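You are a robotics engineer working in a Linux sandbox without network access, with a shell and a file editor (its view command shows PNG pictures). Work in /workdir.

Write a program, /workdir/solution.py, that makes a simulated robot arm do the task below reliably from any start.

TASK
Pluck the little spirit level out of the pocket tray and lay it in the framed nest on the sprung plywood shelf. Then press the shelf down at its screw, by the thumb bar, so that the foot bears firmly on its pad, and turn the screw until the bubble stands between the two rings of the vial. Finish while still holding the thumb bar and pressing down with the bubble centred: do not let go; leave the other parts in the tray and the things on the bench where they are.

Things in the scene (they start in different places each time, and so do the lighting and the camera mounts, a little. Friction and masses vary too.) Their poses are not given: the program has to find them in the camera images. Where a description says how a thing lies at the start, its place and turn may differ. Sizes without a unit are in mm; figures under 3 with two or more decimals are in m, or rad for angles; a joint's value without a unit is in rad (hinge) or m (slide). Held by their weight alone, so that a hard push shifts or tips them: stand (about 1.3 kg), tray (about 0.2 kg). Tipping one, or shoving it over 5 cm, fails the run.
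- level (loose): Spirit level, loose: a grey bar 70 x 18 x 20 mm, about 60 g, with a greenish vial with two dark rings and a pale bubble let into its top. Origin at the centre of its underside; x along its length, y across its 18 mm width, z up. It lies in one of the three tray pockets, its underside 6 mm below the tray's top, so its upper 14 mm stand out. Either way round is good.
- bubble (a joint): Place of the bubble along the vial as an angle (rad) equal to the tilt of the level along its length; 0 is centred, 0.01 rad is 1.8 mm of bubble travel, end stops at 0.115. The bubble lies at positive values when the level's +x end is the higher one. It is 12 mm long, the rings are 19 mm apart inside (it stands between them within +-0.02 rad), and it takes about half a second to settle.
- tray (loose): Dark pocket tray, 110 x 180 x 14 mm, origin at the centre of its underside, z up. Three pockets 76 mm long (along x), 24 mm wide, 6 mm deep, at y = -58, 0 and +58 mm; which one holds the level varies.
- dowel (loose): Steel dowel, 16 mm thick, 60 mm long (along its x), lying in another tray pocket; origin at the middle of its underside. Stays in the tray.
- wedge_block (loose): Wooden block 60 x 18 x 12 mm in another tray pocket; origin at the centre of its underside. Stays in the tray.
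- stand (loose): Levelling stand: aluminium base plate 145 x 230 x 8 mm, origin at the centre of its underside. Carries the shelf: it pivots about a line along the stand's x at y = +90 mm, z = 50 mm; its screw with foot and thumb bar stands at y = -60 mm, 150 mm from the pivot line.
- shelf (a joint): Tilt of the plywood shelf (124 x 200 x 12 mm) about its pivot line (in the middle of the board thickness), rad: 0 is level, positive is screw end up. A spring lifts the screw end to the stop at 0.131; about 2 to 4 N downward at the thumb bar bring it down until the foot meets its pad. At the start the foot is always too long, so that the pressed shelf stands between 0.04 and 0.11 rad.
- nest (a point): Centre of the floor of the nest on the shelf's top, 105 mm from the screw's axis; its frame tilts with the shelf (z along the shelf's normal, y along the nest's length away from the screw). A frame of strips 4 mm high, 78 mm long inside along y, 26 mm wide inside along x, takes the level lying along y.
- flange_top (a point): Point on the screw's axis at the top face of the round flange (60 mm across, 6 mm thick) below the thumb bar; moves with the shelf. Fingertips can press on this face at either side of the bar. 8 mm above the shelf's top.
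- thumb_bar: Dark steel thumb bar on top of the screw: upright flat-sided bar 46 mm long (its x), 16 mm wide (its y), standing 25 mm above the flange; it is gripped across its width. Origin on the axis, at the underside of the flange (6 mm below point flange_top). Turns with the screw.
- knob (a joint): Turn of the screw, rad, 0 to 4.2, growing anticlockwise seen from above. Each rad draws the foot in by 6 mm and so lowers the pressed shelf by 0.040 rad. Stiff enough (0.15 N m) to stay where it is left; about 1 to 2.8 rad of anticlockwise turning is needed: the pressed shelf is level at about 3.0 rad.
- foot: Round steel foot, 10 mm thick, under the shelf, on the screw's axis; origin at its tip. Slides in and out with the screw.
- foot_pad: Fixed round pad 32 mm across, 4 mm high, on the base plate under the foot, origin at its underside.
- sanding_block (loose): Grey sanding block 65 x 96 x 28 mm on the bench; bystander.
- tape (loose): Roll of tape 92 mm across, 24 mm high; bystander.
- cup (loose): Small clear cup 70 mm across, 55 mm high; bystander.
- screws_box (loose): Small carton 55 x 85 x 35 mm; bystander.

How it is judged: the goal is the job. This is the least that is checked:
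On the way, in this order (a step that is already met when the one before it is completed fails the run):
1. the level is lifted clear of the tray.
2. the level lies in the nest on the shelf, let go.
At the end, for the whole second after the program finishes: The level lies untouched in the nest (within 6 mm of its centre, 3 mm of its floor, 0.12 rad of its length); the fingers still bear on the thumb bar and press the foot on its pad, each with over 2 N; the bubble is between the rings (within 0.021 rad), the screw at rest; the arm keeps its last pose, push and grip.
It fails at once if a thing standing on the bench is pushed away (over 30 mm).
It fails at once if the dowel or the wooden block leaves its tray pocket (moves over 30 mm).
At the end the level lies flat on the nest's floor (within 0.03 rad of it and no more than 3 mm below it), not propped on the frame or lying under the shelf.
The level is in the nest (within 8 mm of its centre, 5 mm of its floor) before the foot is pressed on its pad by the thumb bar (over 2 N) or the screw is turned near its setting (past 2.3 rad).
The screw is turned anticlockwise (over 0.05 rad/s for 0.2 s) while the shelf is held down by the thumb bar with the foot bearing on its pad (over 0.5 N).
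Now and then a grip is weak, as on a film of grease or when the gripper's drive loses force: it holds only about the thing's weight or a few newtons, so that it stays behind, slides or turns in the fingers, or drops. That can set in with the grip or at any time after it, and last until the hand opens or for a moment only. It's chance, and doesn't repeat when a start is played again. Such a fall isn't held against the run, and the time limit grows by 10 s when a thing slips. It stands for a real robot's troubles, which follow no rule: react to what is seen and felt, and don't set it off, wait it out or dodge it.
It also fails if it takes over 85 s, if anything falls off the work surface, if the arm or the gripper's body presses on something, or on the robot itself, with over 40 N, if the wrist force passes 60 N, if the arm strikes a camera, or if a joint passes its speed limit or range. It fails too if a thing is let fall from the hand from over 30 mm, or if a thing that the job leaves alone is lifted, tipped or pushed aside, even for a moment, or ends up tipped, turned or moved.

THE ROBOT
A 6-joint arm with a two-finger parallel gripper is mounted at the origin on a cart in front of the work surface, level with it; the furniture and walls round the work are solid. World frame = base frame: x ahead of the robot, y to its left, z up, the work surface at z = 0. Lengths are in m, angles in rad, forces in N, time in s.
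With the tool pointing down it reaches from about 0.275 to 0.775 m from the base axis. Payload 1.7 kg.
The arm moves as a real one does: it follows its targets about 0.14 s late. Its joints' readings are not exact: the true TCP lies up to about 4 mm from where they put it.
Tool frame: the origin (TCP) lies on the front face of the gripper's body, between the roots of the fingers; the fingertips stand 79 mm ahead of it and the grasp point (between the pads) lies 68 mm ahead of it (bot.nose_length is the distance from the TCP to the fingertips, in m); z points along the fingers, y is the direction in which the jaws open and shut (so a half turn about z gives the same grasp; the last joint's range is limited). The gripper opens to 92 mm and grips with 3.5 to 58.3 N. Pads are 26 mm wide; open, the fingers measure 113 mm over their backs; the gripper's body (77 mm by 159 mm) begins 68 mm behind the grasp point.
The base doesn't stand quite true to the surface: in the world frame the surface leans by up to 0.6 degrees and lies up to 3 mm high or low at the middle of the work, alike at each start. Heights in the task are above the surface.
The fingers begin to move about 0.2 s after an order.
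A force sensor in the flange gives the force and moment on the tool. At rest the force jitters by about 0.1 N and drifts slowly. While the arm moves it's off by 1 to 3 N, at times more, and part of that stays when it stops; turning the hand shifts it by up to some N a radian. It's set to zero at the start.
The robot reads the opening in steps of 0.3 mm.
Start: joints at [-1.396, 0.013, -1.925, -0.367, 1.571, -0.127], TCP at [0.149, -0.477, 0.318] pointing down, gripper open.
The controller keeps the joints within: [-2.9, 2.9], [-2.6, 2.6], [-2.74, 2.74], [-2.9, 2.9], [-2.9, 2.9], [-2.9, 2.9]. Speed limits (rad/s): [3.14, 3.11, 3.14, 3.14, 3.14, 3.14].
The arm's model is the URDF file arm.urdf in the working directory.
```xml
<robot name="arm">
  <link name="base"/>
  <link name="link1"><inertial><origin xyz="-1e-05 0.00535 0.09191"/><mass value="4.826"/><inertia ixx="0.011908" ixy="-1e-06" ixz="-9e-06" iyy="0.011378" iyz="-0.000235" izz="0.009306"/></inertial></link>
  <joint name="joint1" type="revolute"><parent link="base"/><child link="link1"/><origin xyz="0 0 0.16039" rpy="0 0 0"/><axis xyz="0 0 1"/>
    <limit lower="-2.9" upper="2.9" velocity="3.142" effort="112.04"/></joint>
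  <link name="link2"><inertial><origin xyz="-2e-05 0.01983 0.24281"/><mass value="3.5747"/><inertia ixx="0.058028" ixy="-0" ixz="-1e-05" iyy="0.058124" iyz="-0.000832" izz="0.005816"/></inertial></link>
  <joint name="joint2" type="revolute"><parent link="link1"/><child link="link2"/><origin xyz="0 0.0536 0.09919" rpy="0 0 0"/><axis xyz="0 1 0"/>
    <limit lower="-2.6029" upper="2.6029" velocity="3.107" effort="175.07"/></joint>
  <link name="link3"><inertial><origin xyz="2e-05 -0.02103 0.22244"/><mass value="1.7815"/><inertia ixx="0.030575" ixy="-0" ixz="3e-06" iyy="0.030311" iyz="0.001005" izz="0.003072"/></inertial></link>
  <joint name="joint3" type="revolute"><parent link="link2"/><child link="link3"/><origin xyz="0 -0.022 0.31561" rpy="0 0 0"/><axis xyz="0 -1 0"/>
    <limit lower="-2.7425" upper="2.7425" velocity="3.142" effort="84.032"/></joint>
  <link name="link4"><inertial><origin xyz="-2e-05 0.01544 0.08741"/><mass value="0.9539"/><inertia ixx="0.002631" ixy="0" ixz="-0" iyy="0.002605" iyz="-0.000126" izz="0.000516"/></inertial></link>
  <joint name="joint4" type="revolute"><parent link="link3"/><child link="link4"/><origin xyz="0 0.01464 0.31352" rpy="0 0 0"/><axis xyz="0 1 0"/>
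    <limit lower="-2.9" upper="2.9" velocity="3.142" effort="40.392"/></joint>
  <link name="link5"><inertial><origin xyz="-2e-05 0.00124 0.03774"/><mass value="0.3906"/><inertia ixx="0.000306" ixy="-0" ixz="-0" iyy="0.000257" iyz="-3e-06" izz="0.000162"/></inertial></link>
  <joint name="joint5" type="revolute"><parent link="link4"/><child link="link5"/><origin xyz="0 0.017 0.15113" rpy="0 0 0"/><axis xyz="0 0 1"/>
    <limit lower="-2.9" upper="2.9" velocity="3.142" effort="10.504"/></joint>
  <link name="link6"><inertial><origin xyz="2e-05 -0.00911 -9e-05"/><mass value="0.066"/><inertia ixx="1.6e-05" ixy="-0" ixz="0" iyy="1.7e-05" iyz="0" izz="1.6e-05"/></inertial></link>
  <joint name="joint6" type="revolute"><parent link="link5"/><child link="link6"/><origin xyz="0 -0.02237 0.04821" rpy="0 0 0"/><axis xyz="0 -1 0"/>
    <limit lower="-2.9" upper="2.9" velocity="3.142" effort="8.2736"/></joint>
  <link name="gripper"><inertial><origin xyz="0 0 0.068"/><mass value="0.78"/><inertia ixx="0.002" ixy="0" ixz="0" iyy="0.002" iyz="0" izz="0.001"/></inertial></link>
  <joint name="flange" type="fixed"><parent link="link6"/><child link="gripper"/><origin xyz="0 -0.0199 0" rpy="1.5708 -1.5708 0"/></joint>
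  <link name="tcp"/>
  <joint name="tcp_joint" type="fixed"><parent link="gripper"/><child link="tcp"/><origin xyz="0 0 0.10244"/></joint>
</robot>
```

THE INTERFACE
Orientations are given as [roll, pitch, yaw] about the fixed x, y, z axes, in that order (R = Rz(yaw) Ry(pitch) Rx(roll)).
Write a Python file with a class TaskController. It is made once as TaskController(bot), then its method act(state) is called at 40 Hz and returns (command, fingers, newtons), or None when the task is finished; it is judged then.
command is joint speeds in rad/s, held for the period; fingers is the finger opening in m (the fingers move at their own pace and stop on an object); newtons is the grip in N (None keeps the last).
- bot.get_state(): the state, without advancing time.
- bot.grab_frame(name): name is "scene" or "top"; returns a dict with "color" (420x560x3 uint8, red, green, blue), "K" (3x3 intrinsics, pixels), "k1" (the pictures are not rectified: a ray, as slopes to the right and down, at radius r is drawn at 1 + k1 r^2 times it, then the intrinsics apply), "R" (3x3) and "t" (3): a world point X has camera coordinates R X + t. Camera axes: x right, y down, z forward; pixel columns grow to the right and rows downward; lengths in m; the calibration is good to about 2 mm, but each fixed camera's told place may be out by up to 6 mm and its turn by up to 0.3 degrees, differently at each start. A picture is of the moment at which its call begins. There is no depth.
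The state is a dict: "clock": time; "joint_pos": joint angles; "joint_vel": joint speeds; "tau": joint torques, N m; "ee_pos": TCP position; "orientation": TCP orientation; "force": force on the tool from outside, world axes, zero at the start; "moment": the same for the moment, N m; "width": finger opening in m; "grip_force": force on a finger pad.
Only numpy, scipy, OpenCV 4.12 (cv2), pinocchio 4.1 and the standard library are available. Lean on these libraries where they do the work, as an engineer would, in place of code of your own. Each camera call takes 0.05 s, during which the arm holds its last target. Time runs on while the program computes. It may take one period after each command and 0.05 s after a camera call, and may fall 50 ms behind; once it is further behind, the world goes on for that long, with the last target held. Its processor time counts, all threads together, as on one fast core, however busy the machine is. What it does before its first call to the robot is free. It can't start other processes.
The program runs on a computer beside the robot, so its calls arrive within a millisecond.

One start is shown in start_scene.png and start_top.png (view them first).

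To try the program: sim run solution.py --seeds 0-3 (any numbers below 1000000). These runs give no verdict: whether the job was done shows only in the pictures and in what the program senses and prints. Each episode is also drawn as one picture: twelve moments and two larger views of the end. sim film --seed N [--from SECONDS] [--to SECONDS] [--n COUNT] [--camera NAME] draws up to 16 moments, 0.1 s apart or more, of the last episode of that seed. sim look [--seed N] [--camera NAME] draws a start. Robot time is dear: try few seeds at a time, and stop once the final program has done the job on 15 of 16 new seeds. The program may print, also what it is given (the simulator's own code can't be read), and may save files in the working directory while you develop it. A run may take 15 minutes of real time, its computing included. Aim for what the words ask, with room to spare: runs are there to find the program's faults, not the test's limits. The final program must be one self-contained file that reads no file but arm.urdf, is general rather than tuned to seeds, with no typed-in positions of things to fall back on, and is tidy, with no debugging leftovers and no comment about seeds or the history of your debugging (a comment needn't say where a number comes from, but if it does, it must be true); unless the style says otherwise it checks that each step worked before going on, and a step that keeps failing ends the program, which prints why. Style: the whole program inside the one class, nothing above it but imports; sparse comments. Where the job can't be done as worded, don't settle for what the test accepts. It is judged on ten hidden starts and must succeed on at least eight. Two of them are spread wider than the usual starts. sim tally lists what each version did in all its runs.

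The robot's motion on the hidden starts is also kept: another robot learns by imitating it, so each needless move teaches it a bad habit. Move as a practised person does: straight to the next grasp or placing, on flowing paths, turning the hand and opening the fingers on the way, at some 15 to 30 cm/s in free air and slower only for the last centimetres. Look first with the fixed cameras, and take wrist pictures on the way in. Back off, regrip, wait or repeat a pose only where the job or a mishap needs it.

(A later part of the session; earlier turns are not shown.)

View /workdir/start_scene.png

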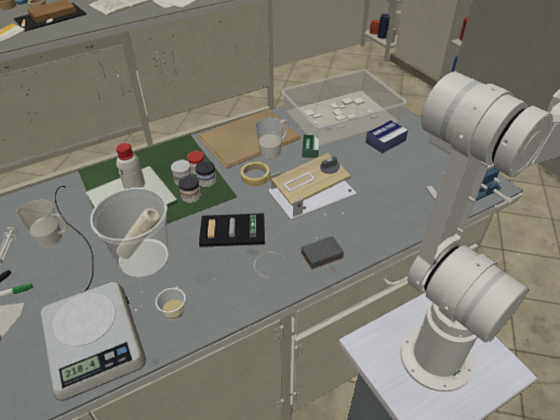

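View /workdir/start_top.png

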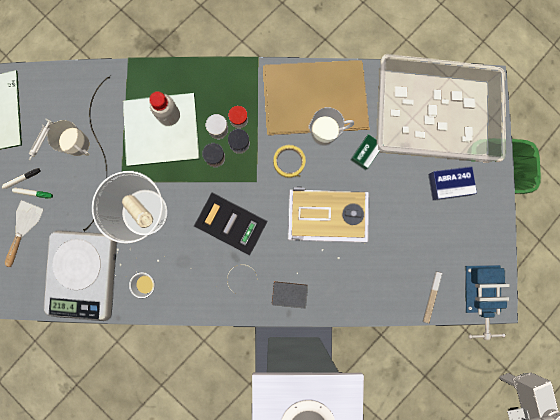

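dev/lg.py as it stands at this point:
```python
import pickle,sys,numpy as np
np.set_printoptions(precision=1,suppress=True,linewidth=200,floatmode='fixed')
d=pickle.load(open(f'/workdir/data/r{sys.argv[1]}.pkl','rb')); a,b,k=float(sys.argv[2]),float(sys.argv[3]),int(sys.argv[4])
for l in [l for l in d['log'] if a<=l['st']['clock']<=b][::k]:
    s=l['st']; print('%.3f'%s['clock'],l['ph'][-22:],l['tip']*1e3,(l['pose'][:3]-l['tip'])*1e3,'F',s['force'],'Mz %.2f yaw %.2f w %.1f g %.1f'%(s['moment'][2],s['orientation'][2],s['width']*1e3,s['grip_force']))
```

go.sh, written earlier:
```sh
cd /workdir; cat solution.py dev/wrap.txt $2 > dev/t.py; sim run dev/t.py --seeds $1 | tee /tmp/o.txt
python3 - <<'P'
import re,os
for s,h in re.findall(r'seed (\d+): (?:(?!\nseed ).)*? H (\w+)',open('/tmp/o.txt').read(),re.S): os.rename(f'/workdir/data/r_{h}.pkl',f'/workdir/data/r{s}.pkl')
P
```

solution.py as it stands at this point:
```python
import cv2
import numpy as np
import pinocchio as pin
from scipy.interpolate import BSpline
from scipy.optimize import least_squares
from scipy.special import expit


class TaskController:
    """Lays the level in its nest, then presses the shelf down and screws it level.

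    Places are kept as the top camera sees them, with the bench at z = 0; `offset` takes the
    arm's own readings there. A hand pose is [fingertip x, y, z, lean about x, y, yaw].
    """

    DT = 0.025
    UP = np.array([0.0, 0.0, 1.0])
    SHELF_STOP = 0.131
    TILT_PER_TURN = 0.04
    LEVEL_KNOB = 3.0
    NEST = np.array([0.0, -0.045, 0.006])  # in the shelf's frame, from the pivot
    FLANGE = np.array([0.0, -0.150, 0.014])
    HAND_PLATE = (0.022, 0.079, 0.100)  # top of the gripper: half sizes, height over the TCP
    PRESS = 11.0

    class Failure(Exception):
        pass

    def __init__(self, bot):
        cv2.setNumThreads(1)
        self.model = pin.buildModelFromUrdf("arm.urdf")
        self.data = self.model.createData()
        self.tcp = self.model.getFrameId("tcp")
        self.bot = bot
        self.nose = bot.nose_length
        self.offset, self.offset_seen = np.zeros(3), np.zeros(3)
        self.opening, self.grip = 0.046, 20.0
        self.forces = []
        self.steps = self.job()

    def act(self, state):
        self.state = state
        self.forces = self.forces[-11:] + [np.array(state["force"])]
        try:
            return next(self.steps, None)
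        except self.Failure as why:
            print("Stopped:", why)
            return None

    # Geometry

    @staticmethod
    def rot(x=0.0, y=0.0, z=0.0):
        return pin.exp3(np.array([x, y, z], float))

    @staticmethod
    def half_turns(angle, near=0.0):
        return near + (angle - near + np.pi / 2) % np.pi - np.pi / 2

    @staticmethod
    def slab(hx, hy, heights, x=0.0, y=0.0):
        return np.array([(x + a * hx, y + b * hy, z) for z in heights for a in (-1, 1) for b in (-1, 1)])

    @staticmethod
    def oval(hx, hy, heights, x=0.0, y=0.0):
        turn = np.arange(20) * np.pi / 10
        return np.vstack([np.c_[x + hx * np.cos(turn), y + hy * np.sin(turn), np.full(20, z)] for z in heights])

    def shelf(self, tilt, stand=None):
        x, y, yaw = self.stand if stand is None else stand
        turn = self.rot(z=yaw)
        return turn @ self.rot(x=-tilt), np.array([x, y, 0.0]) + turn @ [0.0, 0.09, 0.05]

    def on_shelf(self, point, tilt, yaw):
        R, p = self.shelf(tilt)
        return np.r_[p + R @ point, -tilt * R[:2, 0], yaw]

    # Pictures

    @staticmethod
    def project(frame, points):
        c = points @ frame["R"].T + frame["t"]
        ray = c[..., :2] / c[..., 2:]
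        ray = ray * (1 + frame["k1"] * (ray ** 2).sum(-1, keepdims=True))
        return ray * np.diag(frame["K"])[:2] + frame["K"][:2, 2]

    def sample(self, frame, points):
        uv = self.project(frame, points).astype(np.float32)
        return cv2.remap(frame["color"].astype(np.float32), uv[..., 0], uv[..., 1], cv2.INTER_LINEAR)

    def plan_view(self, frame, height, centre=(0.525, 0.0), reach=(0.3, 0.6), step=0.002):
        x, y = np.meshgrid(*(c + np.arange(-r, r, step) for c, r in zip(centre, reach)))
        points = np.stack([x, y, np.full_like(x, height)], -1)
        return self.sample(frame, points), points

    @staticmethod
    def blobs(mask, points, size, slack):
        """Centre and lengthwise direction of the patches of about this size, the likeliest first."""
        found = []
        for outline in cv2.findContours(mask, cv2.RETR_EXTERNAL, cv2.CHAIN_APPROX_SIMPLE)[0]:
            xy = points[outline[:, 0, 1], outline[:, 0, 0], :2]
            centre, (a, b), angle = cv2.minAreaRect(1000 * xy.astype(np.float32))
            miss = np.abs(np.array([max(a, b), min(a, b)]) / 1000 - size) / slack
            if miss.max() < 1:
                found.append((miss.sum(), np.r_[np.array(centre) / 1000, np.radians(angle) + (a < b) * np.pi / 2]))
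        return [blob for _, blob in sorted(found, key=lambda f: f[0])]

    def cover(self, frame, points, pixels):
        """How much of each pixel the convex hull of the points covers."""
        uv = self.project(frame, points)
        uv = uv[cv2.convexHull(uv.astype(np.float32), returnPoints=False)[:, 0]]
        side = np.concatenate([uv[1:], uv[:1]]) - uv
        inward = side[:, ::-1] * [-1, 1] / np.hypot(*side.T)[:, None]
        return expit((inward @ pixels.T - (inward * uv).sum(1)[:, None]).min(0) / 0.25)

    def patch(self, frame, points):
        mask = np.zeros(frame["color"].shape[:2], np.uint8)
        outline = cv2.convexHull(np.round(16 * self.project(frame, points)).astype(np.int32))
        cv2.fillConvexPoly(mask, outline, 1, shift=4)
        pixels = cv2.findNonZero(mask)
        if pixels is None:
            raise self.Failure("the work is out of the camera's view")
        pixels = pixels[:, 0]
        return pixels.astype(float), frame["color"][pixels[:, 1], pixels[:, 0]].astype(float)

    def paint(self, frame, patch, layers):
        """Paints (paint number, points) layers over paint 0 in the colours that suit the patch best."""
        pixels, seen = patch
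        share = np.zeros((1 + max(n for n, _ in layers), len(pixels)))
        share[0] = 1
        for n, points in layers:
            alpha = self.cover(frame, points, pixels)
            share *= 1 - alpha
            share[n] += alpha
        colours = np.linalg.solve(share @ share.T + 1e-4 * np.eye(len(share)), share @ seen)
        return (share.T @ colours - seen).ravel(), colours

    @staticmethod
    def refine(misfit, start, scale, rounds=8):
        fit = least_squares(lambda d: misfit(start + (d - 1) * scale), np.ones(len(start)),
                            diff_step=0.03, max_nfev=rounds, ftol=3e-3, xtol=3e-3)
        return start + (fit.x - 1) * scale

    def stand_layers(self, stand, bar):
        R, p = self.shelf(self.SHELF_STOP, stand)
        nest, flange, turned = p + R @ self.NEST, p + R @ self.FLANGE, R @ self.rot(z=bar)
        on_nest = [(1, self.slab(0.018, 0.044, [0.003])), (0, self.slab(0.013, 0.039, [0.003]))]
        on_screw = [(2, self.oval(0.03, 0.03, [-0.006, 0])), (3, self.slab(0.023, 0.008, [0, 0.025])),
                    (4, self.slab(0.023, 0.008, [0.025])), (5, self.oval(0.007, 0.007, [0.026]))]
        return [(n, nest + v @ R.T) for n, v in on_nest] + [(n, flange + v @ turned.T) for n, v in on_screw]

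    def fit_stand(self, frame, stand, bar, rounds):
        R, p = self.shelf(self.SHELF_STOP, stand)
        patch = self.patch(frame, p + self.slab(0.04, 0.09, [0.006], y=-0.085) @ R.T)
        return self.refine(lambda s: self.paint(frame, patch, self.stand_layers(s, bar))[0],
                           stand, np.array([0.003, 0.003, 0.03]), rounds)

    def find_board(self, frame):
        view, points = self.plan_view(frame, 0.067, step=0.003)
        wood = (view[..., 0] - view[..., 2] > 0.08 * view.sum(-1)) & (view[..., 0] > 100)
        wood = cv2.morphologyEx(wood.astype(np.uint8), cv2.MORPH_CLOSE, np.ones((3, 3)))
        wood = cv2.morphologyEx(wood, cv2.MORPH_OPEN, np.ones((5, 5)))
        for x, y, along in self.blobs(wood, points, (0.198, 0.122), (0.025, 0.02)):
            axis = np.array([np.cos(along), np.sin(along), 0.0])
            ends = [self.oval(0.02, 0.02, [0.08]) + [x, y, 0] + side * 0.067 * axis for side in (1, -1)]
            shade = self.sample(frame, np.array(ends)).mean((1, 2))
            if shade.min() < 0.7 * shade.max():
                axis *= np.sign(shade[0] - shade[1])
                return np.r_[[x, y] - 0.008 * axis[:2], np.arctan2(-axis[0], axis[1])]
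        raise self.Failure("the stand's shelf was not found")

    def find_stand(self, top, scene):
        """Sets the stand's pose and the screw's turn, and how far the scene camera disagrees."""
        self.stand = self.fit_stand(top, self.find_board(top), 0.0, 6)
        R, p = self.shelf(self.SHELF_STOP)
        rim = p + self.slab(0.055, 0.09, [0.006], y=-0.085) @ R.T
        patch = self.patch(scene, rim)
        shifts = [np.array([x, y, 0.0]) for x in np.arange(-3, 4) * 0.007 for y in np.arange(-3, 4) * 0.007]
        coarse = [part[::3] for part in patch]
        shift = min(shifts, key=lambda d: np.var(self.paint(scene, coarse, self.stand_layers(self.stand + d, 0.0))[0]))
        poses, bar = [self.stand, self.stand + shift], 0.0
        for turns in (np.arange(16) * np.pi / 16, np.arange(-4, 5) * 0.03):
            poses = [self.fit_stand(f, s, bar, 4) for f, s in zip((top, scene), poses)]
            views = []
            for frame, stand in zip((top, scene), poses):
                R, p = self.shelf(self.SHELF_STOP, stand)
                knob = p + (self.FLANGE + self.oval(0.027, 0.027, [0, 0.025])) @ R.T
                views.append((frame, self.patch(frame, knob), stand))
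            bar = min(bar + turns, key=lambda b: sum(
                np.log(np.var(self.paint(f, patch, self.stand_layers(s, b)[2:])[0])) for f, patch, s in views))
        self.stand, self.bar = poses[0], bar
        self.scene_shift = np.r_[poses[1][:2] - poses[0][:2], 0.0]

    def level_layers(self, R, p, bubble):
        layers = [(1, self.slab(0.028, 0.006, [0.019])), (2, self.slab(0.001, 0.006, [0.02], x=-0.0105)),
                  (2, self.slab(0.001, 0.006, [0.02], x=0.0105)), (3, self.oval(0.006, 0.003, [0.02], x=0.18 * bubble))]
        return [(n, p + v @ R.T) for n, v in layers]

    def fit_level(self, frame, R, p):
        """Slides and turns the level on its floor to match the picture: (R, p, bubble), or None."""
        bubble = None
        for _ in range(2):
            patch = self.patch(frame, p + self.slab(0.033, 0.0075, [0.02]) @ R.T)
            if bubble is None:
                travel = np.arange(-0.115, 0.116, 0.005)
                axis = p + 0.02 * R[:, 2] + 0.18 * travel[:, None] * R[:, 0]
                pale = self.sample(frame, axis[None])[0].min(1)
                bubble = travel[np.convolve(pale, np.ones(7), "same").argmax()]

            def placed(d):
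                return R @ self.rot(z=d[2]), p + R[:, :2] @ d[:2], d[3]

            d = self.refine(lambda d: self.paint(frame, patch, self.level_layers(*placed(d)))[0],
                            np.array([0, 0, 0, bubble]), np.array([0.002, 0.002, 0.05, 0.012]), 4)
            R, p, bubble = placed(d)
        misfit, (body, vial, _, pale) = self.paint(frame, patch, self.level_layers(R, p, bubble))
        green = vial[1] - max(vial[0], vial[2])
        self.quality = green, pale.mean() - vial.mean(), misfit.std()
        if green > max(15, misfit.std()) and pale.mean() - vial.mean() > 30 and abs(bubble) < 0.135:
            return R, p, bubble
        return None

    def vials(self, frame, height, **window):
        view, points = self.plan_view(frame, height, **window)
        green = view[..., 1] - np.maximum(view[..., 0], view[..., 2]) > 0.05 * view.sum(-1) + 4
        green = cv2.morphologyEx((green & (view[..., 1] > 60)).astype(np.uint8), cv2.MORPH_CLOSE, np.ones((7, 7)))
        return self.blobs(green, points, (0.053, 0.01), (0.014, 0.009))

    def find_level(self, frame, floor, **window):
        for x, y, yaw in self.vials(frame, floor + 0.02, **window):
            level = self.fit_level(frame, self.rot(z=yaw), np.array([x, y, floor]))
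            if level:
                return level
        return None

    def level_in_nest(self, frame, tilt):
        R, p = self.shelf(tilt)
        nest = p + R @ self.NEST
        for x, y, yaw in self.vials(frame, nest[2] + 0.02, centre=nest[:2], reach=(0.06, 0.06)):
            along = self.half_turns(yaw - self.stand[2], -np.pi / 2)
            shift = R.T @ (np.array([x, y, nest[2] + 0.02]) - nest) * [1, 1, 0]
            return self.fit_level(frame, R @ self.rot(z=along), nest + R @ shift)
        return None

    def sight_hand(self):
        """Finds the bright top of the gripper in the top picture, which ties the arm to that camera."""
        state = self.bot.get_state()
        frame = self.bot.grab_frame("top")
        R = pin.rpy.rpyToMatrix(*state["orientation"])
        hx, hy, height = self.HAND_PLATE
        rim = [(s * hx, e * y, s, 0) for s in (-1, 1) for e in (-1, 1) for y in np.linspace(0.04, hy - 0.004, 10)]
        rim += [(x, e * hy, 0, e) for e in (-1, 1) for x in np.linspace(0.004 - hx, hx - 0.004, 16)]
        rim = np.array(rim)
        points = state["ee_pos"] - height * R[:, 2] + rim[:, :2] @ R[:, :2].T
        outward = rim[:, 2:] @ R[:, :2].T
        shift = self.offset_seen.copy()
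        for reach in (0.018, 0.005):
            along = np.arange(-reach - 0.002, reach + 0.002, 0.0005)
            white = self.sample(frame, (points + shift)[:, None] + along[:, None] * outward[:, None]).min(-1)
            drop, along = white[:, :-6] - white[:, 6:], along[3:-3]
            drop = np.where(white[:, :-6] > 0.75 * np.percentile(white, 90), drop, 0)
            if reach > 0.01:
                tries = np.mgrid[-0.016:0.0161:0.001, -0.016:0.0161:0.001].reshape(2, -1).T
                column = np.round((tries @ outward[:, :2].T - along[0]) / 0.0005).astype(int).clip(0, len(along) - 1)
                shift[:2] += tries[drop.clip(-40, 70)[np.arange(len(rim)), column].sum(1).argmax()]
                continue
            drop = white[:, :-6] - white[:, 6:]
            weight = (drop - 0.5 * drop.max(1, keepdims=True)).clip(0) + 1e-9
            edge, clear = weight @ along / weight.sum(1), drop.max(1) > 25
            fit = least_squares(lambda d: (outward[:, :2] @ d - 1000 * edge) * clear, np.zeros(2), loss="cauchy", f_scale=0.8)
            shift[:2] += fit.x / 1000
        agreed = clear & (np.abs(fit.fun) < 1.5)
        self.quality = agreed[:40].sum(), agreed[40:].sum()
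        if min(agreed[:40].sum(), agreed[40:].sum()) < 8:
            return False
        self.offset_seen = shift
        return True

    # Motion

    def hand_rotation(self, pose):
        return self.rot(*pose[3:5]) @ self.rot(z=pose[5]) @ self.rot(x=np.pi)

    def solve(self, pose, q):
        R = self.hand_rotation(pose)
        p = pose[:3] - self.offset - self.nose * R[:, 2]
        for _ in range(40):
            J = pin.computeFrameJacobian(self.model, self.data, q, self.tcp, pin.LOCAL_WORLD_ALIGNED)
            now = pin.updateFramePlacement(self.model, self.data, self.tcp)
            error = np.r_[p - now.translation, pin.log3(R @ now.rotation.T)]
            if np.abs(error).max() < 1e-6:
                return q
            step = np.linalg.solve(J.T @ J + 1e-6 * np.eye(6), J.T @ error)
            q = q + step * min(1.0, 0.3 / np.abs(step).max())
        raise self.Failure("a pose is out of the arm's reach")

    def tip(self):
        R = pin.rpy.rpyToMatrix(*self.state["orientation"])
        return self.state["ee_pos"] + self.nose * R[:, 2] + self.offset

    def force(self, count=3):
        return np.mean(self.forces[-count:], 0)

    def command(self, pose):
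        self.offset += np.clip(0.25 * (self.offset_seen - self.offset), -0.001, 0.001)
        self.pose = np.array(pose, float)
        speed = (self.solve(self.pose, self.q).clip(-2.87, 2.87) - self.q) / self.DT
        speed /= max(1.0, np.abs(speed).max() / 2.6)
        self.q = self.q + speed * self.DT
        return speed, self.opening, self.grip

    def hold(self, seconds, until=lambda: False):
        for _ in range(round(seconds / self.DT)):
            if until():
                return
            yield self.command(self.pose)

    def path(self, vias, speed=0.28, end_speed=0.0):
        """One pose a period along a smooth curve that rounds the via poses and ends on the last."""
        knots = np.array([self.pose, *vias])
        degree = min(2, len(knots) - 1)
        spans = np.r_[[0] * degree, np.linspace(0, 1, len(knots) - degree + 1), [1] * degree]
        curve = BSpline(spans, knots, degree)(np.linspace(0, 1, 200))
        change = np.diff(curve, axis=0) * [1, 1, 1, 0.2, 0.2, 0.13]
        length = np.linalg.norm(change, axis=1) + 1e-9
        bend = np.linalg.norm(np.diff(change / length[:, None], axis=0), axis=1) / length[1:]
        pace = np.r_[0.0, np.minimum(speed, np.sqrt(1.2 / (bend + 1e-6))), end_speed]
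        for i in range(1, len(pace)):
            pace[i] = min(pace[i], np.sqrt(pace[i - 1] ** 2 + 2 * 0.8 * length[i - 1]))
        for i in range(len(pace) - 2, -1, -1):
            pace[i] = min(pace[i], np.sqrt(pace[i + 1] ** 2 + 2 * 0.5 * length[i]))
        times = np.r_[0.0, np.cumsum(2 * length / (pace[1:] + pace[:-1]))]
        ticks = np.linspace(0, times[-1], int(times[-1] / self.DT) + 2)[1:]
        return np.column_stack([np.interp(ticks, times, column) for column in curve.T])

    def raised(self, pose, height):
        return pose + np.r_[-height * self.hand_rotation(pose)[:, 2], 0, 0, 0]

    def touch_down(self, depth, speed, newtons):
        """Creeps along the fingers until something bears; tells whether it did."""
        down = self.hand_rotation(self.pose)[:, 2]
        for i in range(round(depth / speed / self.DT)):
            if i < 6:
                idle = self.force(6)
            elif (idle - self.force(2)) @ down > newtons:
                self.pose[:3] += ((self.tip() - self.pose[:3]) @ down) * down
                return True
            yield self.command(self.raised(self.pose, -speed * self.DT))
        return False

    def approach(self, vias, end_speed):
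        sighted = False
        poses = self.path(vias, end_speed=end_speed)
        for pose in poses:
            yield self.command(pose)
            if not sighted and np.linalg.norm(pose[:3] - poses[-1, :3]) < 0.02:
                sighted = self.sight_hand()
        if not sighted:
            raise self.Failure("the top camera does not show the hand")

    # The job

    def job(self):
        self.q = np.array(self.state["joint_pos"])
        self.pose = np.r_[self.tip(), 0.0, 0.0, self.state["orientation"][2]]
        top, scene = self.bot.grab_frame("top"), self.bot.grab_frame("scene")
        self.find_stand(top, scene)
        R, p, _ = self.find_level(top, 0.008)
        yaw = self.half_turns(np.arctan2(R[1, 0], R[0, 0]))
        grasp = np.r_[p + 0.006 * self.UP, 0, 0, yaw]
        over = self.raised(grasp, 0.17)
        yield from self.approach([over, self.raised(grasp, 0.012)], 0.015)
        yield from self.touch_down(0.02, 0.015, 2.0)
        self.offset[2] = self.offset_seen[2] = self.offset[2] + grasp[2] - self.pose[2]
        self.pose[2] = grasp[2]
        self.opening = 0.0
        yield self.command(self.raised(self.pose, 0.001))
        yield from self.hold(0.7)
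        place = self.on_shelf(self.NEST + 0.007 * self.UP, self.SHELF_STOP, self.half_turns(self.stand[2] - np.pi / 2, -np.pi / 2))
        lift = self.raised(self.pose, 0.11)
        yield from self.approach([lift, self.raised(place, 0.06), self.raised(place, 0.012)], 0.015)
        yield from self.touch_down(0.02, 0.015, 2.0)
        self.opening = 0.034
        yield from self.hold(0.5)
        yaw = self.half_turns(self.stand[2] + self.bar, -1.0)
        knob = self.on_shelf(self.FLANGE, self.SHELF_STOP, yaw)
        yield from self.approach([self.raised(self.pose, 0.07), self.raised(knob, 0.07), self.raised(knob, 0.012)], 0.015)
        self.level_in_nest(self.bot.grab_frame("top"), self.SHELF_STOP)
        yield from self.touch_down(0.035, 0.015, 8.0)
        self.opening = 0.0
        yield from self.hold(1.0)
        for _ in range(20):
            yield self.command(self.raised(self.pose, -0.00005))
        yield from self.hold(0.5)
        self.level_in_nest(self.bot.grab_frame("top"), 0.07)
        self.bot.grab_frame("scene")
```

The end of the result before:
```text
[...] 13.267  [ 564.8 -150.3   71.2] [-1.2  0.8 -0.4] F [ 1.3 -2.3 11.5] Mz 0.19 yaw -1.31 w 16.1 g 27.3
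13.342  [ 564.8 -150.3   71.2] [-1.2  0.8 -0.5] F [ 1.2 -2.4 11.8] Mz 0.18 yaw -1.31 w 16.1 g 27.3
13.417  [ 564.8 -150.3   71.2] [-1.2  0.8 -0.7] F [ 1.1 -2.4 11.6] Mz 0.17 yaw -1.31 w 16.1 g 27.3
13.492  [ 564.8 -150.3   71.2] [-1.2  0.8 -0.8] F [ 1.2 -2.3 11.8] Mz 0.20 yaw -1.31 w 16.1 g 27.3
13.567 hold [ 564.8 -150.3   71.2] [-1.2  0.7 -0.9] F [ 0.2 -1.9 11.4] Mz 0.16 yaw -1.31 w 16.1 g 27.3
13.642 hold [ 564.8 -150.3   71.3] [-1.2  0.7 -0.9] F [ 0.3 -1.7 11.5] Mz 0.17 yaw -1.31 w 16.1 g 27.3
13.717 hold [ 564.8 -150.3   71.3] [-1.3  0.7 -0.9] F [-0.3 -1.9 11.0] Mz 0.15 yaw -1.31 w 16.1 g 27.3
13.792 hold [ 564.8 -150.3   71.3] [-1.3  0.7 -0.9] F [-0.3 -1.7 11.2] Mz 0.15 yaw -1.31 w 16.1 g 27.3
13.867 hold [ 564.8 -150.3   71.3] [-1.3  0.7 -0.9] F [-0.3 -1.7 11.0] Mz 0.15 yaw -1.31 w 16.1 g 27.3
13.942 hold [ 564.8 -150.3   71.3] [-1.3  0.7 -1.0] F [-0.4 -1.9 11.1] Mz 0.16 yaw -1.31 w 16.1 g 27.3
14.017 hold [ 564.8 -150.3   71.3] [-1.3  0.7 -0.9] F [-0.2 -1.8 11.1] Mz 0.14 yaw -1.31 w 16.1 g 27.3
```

```bash
cd /workdir; python3 - <<'E'
s=open('solution.py').read()
s=s.replace('''        state = self.bot.get_state()
        frame = self.bot.grab_frame("top")
        R = pin''','''        state = self.bot.get_state()
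        frame = self.last_top = self.bot.grab_frame("top")
        R = pin''')
s=s.replace("        self.quality = agreed[:40].sum(), agreed[40:].sum()\n","").replace("        self.quality = green, pale.mean() - vial.mean(), misfit.std()\n","")
s=s.replace("PRESS = 11.0","PRESS = 13.0")
s=s[:s.index("    def approach(")]+'''    def approach(self, vias, end_speed, sight_at, abort=lambda: False):
        """Follows a path in, sighting the hand over its last stretch; False if aborted."""
        poses, due = self.path(vias, end_speed=end_speed), sight_at
        for pose in poses:
            if abort():
                return False
            yield self.command(pose)
            left = np.linalg.norm(pose[:3] - poses[-1, :3])
            if left <= due:
                due = -1 if self.sight_hand() else left / 3
        if due >= 0:
            raise self.Failure("the top camera does not show the hand")
        return True

    # The job

    def level_lost(self):
        return self.state["width"] < 0.012

    def pick(self, R, p):
        yaw = self.half_turns(np.arctan2(R[1, 0], R[0, 0]), -0.3)
        grasp = np.r_[p + 0.006 * self.UP, 0, 0, yaw]
        self.opening, self.grip = 0.046, 25.0
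        vias = [self.raised(grasp, h) for h in (0.19, 0.05, 0.012)]
        vias[0][:2] += 0.15 * (self.pose[:2] - grasp[:2])
        yield from self.approach(vias, 0.018, 0.04)
        if not (yield from self.touch_down(0.022, 0.018, 2.0)):
            return False
        self.offset[2] = self.offset_seen[2] = self.offset[2] + grasp[2] - self.pose[2]
        self.pose = self.raised(grasp, 0.001)
        self.opening = 0.0
        yield from self.hold(0.8, lambda: self.state["width"] < 0.021 and self.state["grip_force"] > 0.7 * self.grip)
        return not self.level_lost()

    def place(self):
        yaw = self.half_turns(self.stand[2] - np.pi / 2, -np.pi / 2)
        seat = self.on_shelf(self.NEST + 0.006 * self.UP, self.SHELF_STOP, yaw)
        lift = np.r_[self.pose[:2], seat[2] + 0.05, self.pose[3:]]
        vias = [lift] + [self.raised(seat, h) for h in (0.055, 0.025, 0.011)]
        if not (yield from self.approach(vias, 0.018, 0.025, self.level_lost)):
            return False
        yield from self.touch_down(0.018, 0.018, 2.0)
        self.opening = 0.036
        yield from self.hold(0.6, lambda: self.state["width"] > 0.026)
        return True

    def reach_bar(self):
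        """Goes over the thumb bar, turned so that the last joint has the most room for screwing."""
        above = self.on_shelf(self.FLANGE, self.SHELF_STOP, -np.pi / 2)
        most = -np.pi / 2 + self.solve(above, self.q)[5] - 2.82
        above[5] = self.half_turns(self.stand[2] + self.bar, most + np.pi / 2)
        self.opening = 0.036
        vias = [self.raised(self.pose, 0.065)] + [self.raised(above, h) for h in (0.06, 0.03, 0.005)]
        yield from self.approach(vias, 0.02, 0.03)

    def seated(self):
        level = self.level_in_nest(self.last_top, self.SHELF_STOP)
        if level is None:
            return False
        R, p = self.shelf(self.SHELF_STOP)
        miss = R.T @ (level[1] - p) - self.NEST
        return abs(miss[1]) < 0.0045 and abs(miss[0]) + 0.035 * abs(R[:, 0] @ level[0][:, 0]) < 0.0048

    def bear(self, spin):
        """One period of turning the screw at this rate with the shelf held down on its foot."""
        R, _ = self.shelf(self.tilt)
        push = R.T @ (self.force() - self.idle)
        self.tilt += (np.clip(0.003 * (push[2] - self.PRESS), -0.08, 0.08) - self.TILT_PER_TURN * spin) * self.DT
        self.give[:2] += 0.0005 * (push[:2] - push[:2].clip(-2.5, 2.5)) * self.DT
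        return self.command(self.on_shelf(self.FLANGE + self.give, self.tilt, self.pose[5] + spin * self.DT))

    def pressure(self, count=3):
        return (self.force(count) - self.idle)[2]

    def press(self):
        self.tilt, self.give, self.grip = self.SHELF_STOP, np.zeros(3), 35.0
        for height in np.arange(0.0045, -0.032, -0.02 * self.DT):
            if height > 0.001:
                self.idle = self.force(6)
            elif self.pressure(2) > 8.0:
                break
            if height < 0.003:
                self.opening = 0.0
            self.tilt = self.SHELF_STOP + min(height, 0) / 0.15
            yield self.command(self.raised(self.on_shelf(self.FLANGE, self.tilt, self.pose[5]), max(height, 0)))
        else:
            raise self.Failure("the foot did not come to bear on its pad")
        self.tilt += 0.7 * (self.tip()[2] - self.pose[2]) / 0.15
        for _ in range(16):
            yield self.bear(0.0)
            if self.bar_held() and self.pressure() > 0.7 * self.PRESS:
                return True
        return self.bar_held()

    def bar_held(self):
        return abs(self.state["width"] - 0.016) < 0.003 and self.state["grip_force"] > 0.5 * self.grip

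    def read_bubble(self):
        level = self.level_in_nest(self.bot.grab_frame("top"), self.tilt)
        if level is None:
            raise self.Failure("the bubble cannot be seen")
        return level[2]

    def turn(self, goal, watch):
        spin = 0.0
        while abs(goal - self.pose[5]) > 0.01:
            if not self.bar_held() or abs(self.q[5]) > 2.85:
                return False
            left = goal - self.pose[5]
            wanted = np.sign(left) * min(1.2, np.sqrt(2 * 2.0 * abs(left)))
            spin += np.clip(wanted - spin, -0.1, 0.08)
            yield self.bear(spin)
            if watch and left < 0.7:
                watch = False
                yaw = self.pose[5] - 0.35 * spin
                goal = yaw + self.read_bubble() / self.TILT_PER_TURN
        return True

    def centre_bubble(self):
        goal = self.pose[5] + self.LEVEL_KNOB - self.bar
        for attempt in range(6):
            if not (yield from self.turn(goal, attempt == 0)):
                return False
            for _ in range(26):
                yield self.bear(0.0)
            bubble = self.read_bubble()
            if not self.bar_held():
                return False
            if abs(bubble) < 0.008 and self.pressure(8) > 0.7 * self.PRESS:
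                return True
            goal = self.pose[5] + bubble / self.TILT_PER_TURN
        raise self.Failure("the bubble does not settle between the rings")

    def job(self):
        self.q = np.array(self.state["joint_pos"])
        self.pose = np.r_[self.tip(), 0.0, 0.0, self.state["orientation"][2]]
        top, scene = self.bot.grab_frame("top"), self.bot.grab_frame("scene")
        self.find_stand(top, scene)
        R, p, _ = self.find_level(top, 0.008)
        ok = (yield from self.pick(R, p)) and (yield from self.place())
        if ok:
            yield from self.reach_bar()
            ok = self.seated() and (yield from self.press()) and (yield from self.centre_bubble())
        print("ok", ok)
        if not ok:
            yield from self.hold(1.0)
            self.bot.grab_frame("top"), self.bot.grab_frame("scene")
'''
open('solution.py','w').write(s)
E
bash dev/go.sh 0-3; python3 dev/lg.py 0 9 30 3
```

```text
seed 0: ran (15.06 s, 0.08 s of it while the program computed)
  peaks (forces smoothed over 0.04 s; joint_speed as a share of its limit): {'wrist_N': 19.82, 'joint_speed': 0.4}
  printed:
    3.76 sight True [3.3 0.8 0. ]
    7.23 sight True [ 2.2  0.4 -4.2]
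    9.81 sight True [ 1.3  0.6 -4.2]
    10.11 nest [-0.8 -0.1] yaw -0.003 bubble 0.0015 tilt 0.131
    12.56 nest [-0.9 -0. ] yaw 0.015 bubble 0.0317 tilt 0.005
    13.76 nest [-0.8 -0.3] yaw 0.012 bubble 0.0020 tilt -0.019
    ok True
    13.76 end maxF 19.2 F [ 1.3 -3.7 11.7] w 0.0158 g 35.2 H 9c8849
seed 1: ran (11.29 s, 0.07 s of it while the program computed)
  peaks (forces smoothed over 0.04 s; joint_speed as a share of its limit): {'wrist_N': 9.73, 'joint_speed': 0.29}
  printed:
    3.37 sight True [-4.8  6.2  0. ]
    6.37 sight True [-4.8  6.5 -4.1]
    8.59 sight True [-4.4  7.  -4.1]
    8.89 nest none
    ok False
    9.99 end maxF 13.4 F [-1.1 -0.2  0.9] w 0.0359 g 0.0 H c0dc99
seed 2: ran (13.8 s)
  peaks (forces smoothed over 0.04 s; joint_speed as a share of its limit): {'wrist_N': 17.08, 'joint_speed': 0.38}
  printed:
    3.25 sight True [2.7 0.9 0. ]
    6.47 sight True [ 4.1  0.8 -4. ]
    8.90 sight True [ 3.5  0.1 -4. ]
    9.20 nest [-0.6 -0.3] yaw -0.008 bubble 0.1017 tilt 0.131
    11.30 nest [-1.6  0.5] yaw -0.025 bubble 0.0316 tilt 0.014
    12.50 nest [-1.8  0.5] yaw -0.016 bubble 0.0066 tilt -0.000
    ok True
    12.50 end maxF 20.4 F [-2.8  0.8 12.2] w 0.0158 g 34.8 H 520ef6
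seed 3: ran (13.85 s, 0.07 s of it while the program computed)
  peaks (forces smoothed over 0.04 s; joint_speed as a share of its limit): {'wrist_N': 14.64, 'joint_speed': 0.38}
  printed:
    3.70 sight True [-1.2 -4.1  0. ]
    7.03 sight True [ 0.4 -3.8 -4.3]
    9.40 sight True [ 0.6 -4.2 -4.3]
    9.70 nest [-1.3 -1.8] yaw 0.010 bubble -0.0140 tilt 0.131
    11.47 nest [-1.6 -2.7] yaw 0.007 bubble 0.0261 tilt 0.008
    12.55 nest [-1.6 -3. ] yaw 0.003 bubble 0.0049 tilt -0.003
    ok True
    12.55 end maxF 15.7 F [-3.3  2.4 12.2] w 0.0158 g 35.0 H 995f04
seed 0 drawn, picture: /workdir/pics/film_28_0.png
seed 1 drawn, picture: /workdir/pics/film_28_1.png
seed 2 drawn, picture: /workdir/pics/film_28_2.png
seed 3 drawn, picture: /workdir/pics/film_28_3.png
4 run
9.008 reach_bar/approach [457.4 -50.8 103.7] [ -4.0 -16.2  26.4] F [ 3.7 -1.8 -0.6] Mz 0.03 yaw -1.99 w 35.9 g 0.0
9.083 reach_bar/approach [456.5 -57.0 118.5] [ -7.2 -21.5  16.9] F [ 3.1 -2.6  0.1] Mz 0.03 yaw -2.07 w 35.9 g 0.0
9.158 reach_bar/approach [454.0 -66.4 129.4] [ -9.0 -24.1   8.3] F [ 4.7 -2.7 -0.1] Mz 0.04 yaw -2.18 w 35.9 g 0.0
9.233 reach_bar/approach [451.2 -77.9 136.5] [-10.5 -24.7   2.2] F [ 4.6 -3.4 -0.7] Mz 0.03 yaw -2.30 w 35.9 g 0.0
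9.308 reach_bar/approach [447.5 -90.0 139.8] [-10.6 -23.5  -0.8] F [ 4.8 -5.2 -0.6] Mz 0.06 yaw -2.42 w 35.9 g 0.0
9.383 reach_bar/approach [ 442.6 -101.7  140.2] [ -9.0 -21.1  -1.7] F [ 5.0 -5.4 -0.2] Mz 0.05 yaw -2.54 w 35.9 g 0.0
9.458 reach_bar/approach [ 437.6 -112.3  139.4] [ -6.8 -18.3  -2.2] F [ 4.9 -6.5 -0.1] Mz 0.08 yaw -2.65 w 35.9 g 0.0
9.533 reach_bar/approach [ 434.1 -121.7  138.8] [ -5.5 -14.9  -4.3] F [ 5.4 -6.7 -0.7] Mz 0.06 yaw -2.74 w 35.9 g 0.0
9.608 reach_bar/approach [ 431.6 -129.7  138.4] [ -4.3 -10.7  -8.3] F [ 5.7 -7.6  0.4] Mz 0.07 yaw -2.82 w 35.9 g 0.0
9.683 reach_bar/approach [ 430.1 -136.0  137.6] [ -3.2  -5.5 -14.4] F [ 5.2 -7.8  0.3] Mz 0.08 yaw -2.88 w 35.9 g 0.0
9.758 reach_bar/approach [ 429.0 -139.9  134.1] [ -2.5  -3.0 -21.9] F [ 4.8 -7.9  0.6] Mz 0.07 yaw -2.91 w 35.9 g 0.0
9.883 reach_bar/approach [ 427.2 -142.1  122.1] [ -1.2  -2.0 -20.0] F [ 4.3 -8.1 -0.4] Mz 0.08 yaw -2.92 w 35.9 g 0.0
9.958 reach_bar/approach [ 427.1 -143.1  115.0] [ -1.5  -1.9 -20.3] F [ 4.3 -8.0  0.1] Mz 0.08 yaw -2.93 w 35.9 g 0.0
10.033 reach_bar/approach [ 427.3 -144.3  106.7] [ -1.8  -1.3 -16.6] F [ 4.9 -6.8 -0.6] Mz 0.07 yaw -2.93 w 35.9 g 0.0
10.108 press [ 426.4 -145.0   98.2] [ -1.0  -0.9 -10.2] F [ 4.7 -7.8 -0.1] Mz 0.10 yaw -2.93 w 35.9 g 0.0
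10.183 press [ 425.7 -145.4   92.4] [-0.4 -0.7 -5.9] F [ 4.7 -7.6 -0.7] Mz 0.09 yaw -2.93 w 35.9 g 0.0
10.258 press [ 425.8 -145.9   89.6] [-0.5 -0.4 -4.7] F [ 4.3 -7.8 -0.3] Mz 0.09 yaw -2.93 w 35.9 g 0.0
10.333 press [ 426.1 -146.3   88.4] [-1.0 -0.2 -4.9] F [ 4.9 -7.8 -0.0] Mz 0.09 yaw -2.93 w 35.9 g 0.0
10.408 press [ 426.3 -146.6   87.0] [-1.2 -0.2 -5.0] F [ 4.4 -7.5  0.2] Mz 0.09 yaw -2.93 w 35.9 g 0.0
10.483 press [ 426.0 -146.9   85.2] [-1.0 -0.2 -4.7] F [ 5.1 -7.4  0.1] Mz 0.07 yaw -2.93 w 25.2 g 0.0
10.558 press [ 425.9 -147.2   83.5] [-1.0 -0.1 -4.4] F [ 2.2 -7.8  2.9] Mz -0.00 yaw -2.93 w 16.1 g 34.6
10.633 press [ 425.7 -147.6   81.8] [-0.9 -0.0 -4.3] F [ 4.0 -8.4  2.9] Mz 0.06 yaw -2.93 w 16.1 g 34.6
10.708 press [ 425.6 -147.9   80.3] [-0.9  0.0 -4.2] F [ 4.1 -8.4  3.0] Mz 0.06 yaw -2.93 w 16.1 g 34.6
10.783 press [ 425.5 -148.2   78.8] [-0.9  0.1 -4.1] F [ 1.2 -6.9  8.9] Mz 0.03 yaw -2.93 w 16.1 g 34.6
10.858 centre_bubble/turn [ 426.3 -148.7   78.3] [-1.7  1.1 -1.0] F [-2.1 -2.9 18.7] Mz 0.04 yaw -2.92 w 15.8 g 34.7
10.933 centre_bubble/turn [ 426.4 -148.9   78.3] [-2.0  1.4 -0.9] F [ 0.2 -0.6 18.1] Mz 0.07 yaw -2.93 w 15.8 g 34.8
11.008 centre_bubble/turn [ 426.4 -149.1   78.3] [-2.0  1.6 -1.1] F [ 6.2 -0.3 14.9] Mz -0.05 yaw -2.92 w 15.8 g 34.8
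11.083 centre_bubble/turn [ 426.4 -149.1   78.3] [-1.9  1.7 -1.4] F [ 8.3 -1.8 10.3] Mz -0.03 yaw -2.89 w 15.8 g 34.8
11.158 centre_bubble/turn [ 426.3 -149.2   78.3] [-1.8  1.8 -1.9] F [ 8.3 -3.3  5.9] Mz -0.01 yaw -2.85 w 15.8 g 34.8
11.233 centre_bubble/turn [ 426.2 -149.2   78.2] [-1.8  1.8 -2.6] F [ 9.3 -5.5  2.4] Mz -0.03 yaw -2.79 w 15.8 g 34.8
11.308 centre_bubble/turn [ 426.1 -149.2   78.1] [-1.6  1.6 -3.4] F [ 7.8 -9.6  2.4] Mz -0.03 yaw -2.71 w 15.8 g 34.8
11.383 centre_bubble/turn [ 425.9 -149.1   77.5] [-1.5  1.3 -3.7] F [ 6.7 -9.7  2.7] Mz -0.08 yaw -2.63 w 15.8 g 34.8
11.458 centre_bubble/turn [ 425.9 -149.2   76.7] [-1.5  1.3 -3.8] F [ 6.6 -9.1  3.9] Mz -0.08 yaw -2.54 w 15.8 g 34.8
11.533 centre_bubble/turn [ 425.9 -149.4   76.0] [-1.5  1.4 -3.8] F [ 2.9 -6.9  8.9] Mz -0.10 yaw -2.45 w 15.8 g 34.8
11.608 centre_bubble/turn [ 425.9 -149.6   75.3] [-1.6  1.5 -3.7] F [ 0.2 -5.2 12.0] Mz -0.15 yaw -2.36 w 15.8 g 34.8
11.683 centre_bubble/turn [ 425.9 -149.7   74.7] [-1.8  1.6 -3.6] F [-0.1 -4.3 14.1] Mz -0.13 yaw -2.27 w 15.8 g 34.8
11.758 centre_bubble/turn [ 425.9 -149.9   74.1] [-1.9  1.7 -3.6] F [-0.6 -3.8 14.1] Mz -0.16 yaw -2.18 w 15.8 g 34.8
11.833 centre_bubble/turn [ 425.9 -149.9   73.7] [-2.0  1.8 -3.6] F [ 0.8 -4.2 11.4] Mz -0.14 yaw -2.09 w 15.8 g 34.8
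11.908 centre_bubble/turn [ 425.9 -150.0   73.2] [-2.1  1.8 -3.7] F [ 2.9 -4.2 10.3] Mz -0.13 yaw -2.00 w 15.8 g 34.8
11.983 centre_bubble/turn [ 425.9 -150.1   72.7] [-2.1  1.8 -3.9] F [ 3.7 -4.6  9.0] Mz -0.13 yaw -1.91 w 15.8 g 34.8
12.058 centre_bubble/turn [ 425.9 -150.2   72.2] [-2.1  1.9 -4.0] F [ 3.6 -3.5  8.4] Mz -0.13 yaw -1.82 w 15.8 g 34.9
12.133 centre_bubble/turn [ 425.9 -150.3   71.6] [-2.2  1.9 -4.1] F [ 2.6 -3.6  9.1] Mz -0.13 yaw -1.73 w 15.8 g 34.9
12.208 centre_bubble/turn [ 425.9 -150.4   71.0] [-2.2  2.0 -4.2] F [ 1.5 -3.2 11.0] Mz -0.12 yaw -1.64 w 15.8 g 34.9
12.283 centre_bubble/turn [ 425.9 -150.5   70.5] [-2.3  2.1 -4.2] F [ 1.0 -2.3 11.0] Mz -0.11 yaw -1.55 w 15.8 g 34.9
12.358 centre_bubble/turn [ 426.0 -150.6   69.9] [-2.5  2.2 -4.2] F [ 1.4 -2.1 10.5] Mz -0.12 yaw -1.46 w 15.8 g 34.9
12.433 centre_bubble/turn [ 426.0 -150.7   69.4] [-2.6  2.3 -4.3] F [ 1.0 -2.0 10.8] Mz -0.13 yaw -1.37 w 15.8 g 34.9
12.508 centre_bubble/turn [ 426.0 -150.7   68.9] [-2.7  2.4 -4.4] F [ 1.8 -2.0  9.2] Mz -0.12 yaw -1.28 w 15.8 g 35.0
12.633 centre_bubble/turn [ 426.0 -150.8   68.1] [-2.8  2.5 -4.3] F [ 1.5 -2.7  9.8] Mz -0.12 yaw -1.15 w 15.8 g 35.0
12.708 centre_bubble/turn [ 426.0 -150.8   67.8] [-2.8  2.5 -4.4] F [ 2.1 -3.7  8.8] Mz -0.11 yaw -1.09 w 15.8 g 35.0
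12.783 centre_bubble/turn [ 426.0 -150.8   67.3] [-2.9  2.5 -4.5] F [ 1.6 -3.4  9.0] Mz -0.12 yaw -1.01 w 15.8 g 35.0
12.858 centre_bubble/turn [ 426.0 -150.9   66.9] [-3.0  2.6 -4.4] F [ 0.5 -3.4  9.8] Mz -0.10 yaw -0.95 w 15.8 g 35.1
12.933 centre_bubble/turn [ 426.1 -150.9   66.5] [-3.1  2.6 -4.3] F [ 0.4 -3.2 10.3] Mz -0.10 yaw -0.89 w 15.8 g 35.1
13.008 centre_bubble/turn [ 426.1 -150.9   66.1] [-3.2  2.7 -4.2] F [ 0.7 -3.4 11.0] Mz -0.09 yaw -0.84 w 15.8 g 35.1
13.083 centre_bubble [ 426.1 -150.9   65.9] [-3.3  2.7 -4.1] F [ 0.8 -2.9 11.2] Mz -0.09 yaw -0.80 w 15.8 g 35.1
13.158 centre_bubble [ 426.1 -150.9   65.8] [-3.4  2.8 -4.0] F [ 0.8 -3.4 10.6] Mz -0.11 yaw -0.77 w 15.8 g 35.1
13.233 centre_bubble [ 426.0 -150.9   65.7] [-3.5  2.8 -4.0] F [ 1.6 -3.7  9.8] Mz -0.08 yaw -0.76 w 15.8 g 35.1
13.308 centre_bubble [ 426.0 -150.9   65.7] [-3.5  2.8 -4.1] F [ 2.2 -4.3  8.9] Mz -0.11 yaw -0.76 w 15.8 g 35.1
13.383 centre_bubble [ 426.0 -150.9   65.7] [-3.5  2.8 -4.2] F [ 2.2 -4.3  9.0] Mz -0.11 yaw -0.76 w 15.8 g 35.2
13.458 centre_bubble [ 426.0 -150.9   65.7] [-3.6  2.8 -4.3] F [ 1.5 -3.9  9.9] Mz -0.10 yaw -0.76 w 15.8 g 35.2
13.533 centre_bubble [ 426.0 -150.9   65.6] [-3.7  2.9 -4.3] F [ 1.1 -3.5 10.9] Mz -0.08 yaw -0.76 w 15.8 g 35.2
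13.608 centre_bubble [ 426.1 -150.9   65.6] [-3.7  2.9 -4.3] F [ 0.9 -3.3 11.7] Mz -0.08 yaw -0.76 w 15.8 g 35.2
13.683 centre_bubble [ 426.0 -150.9   65.6] [-3.8  3.0 -4.3] F [ 1.2 -3.4 11.6] Mz -0.08 yaw -0.76 w 15.8 g 35.2
```

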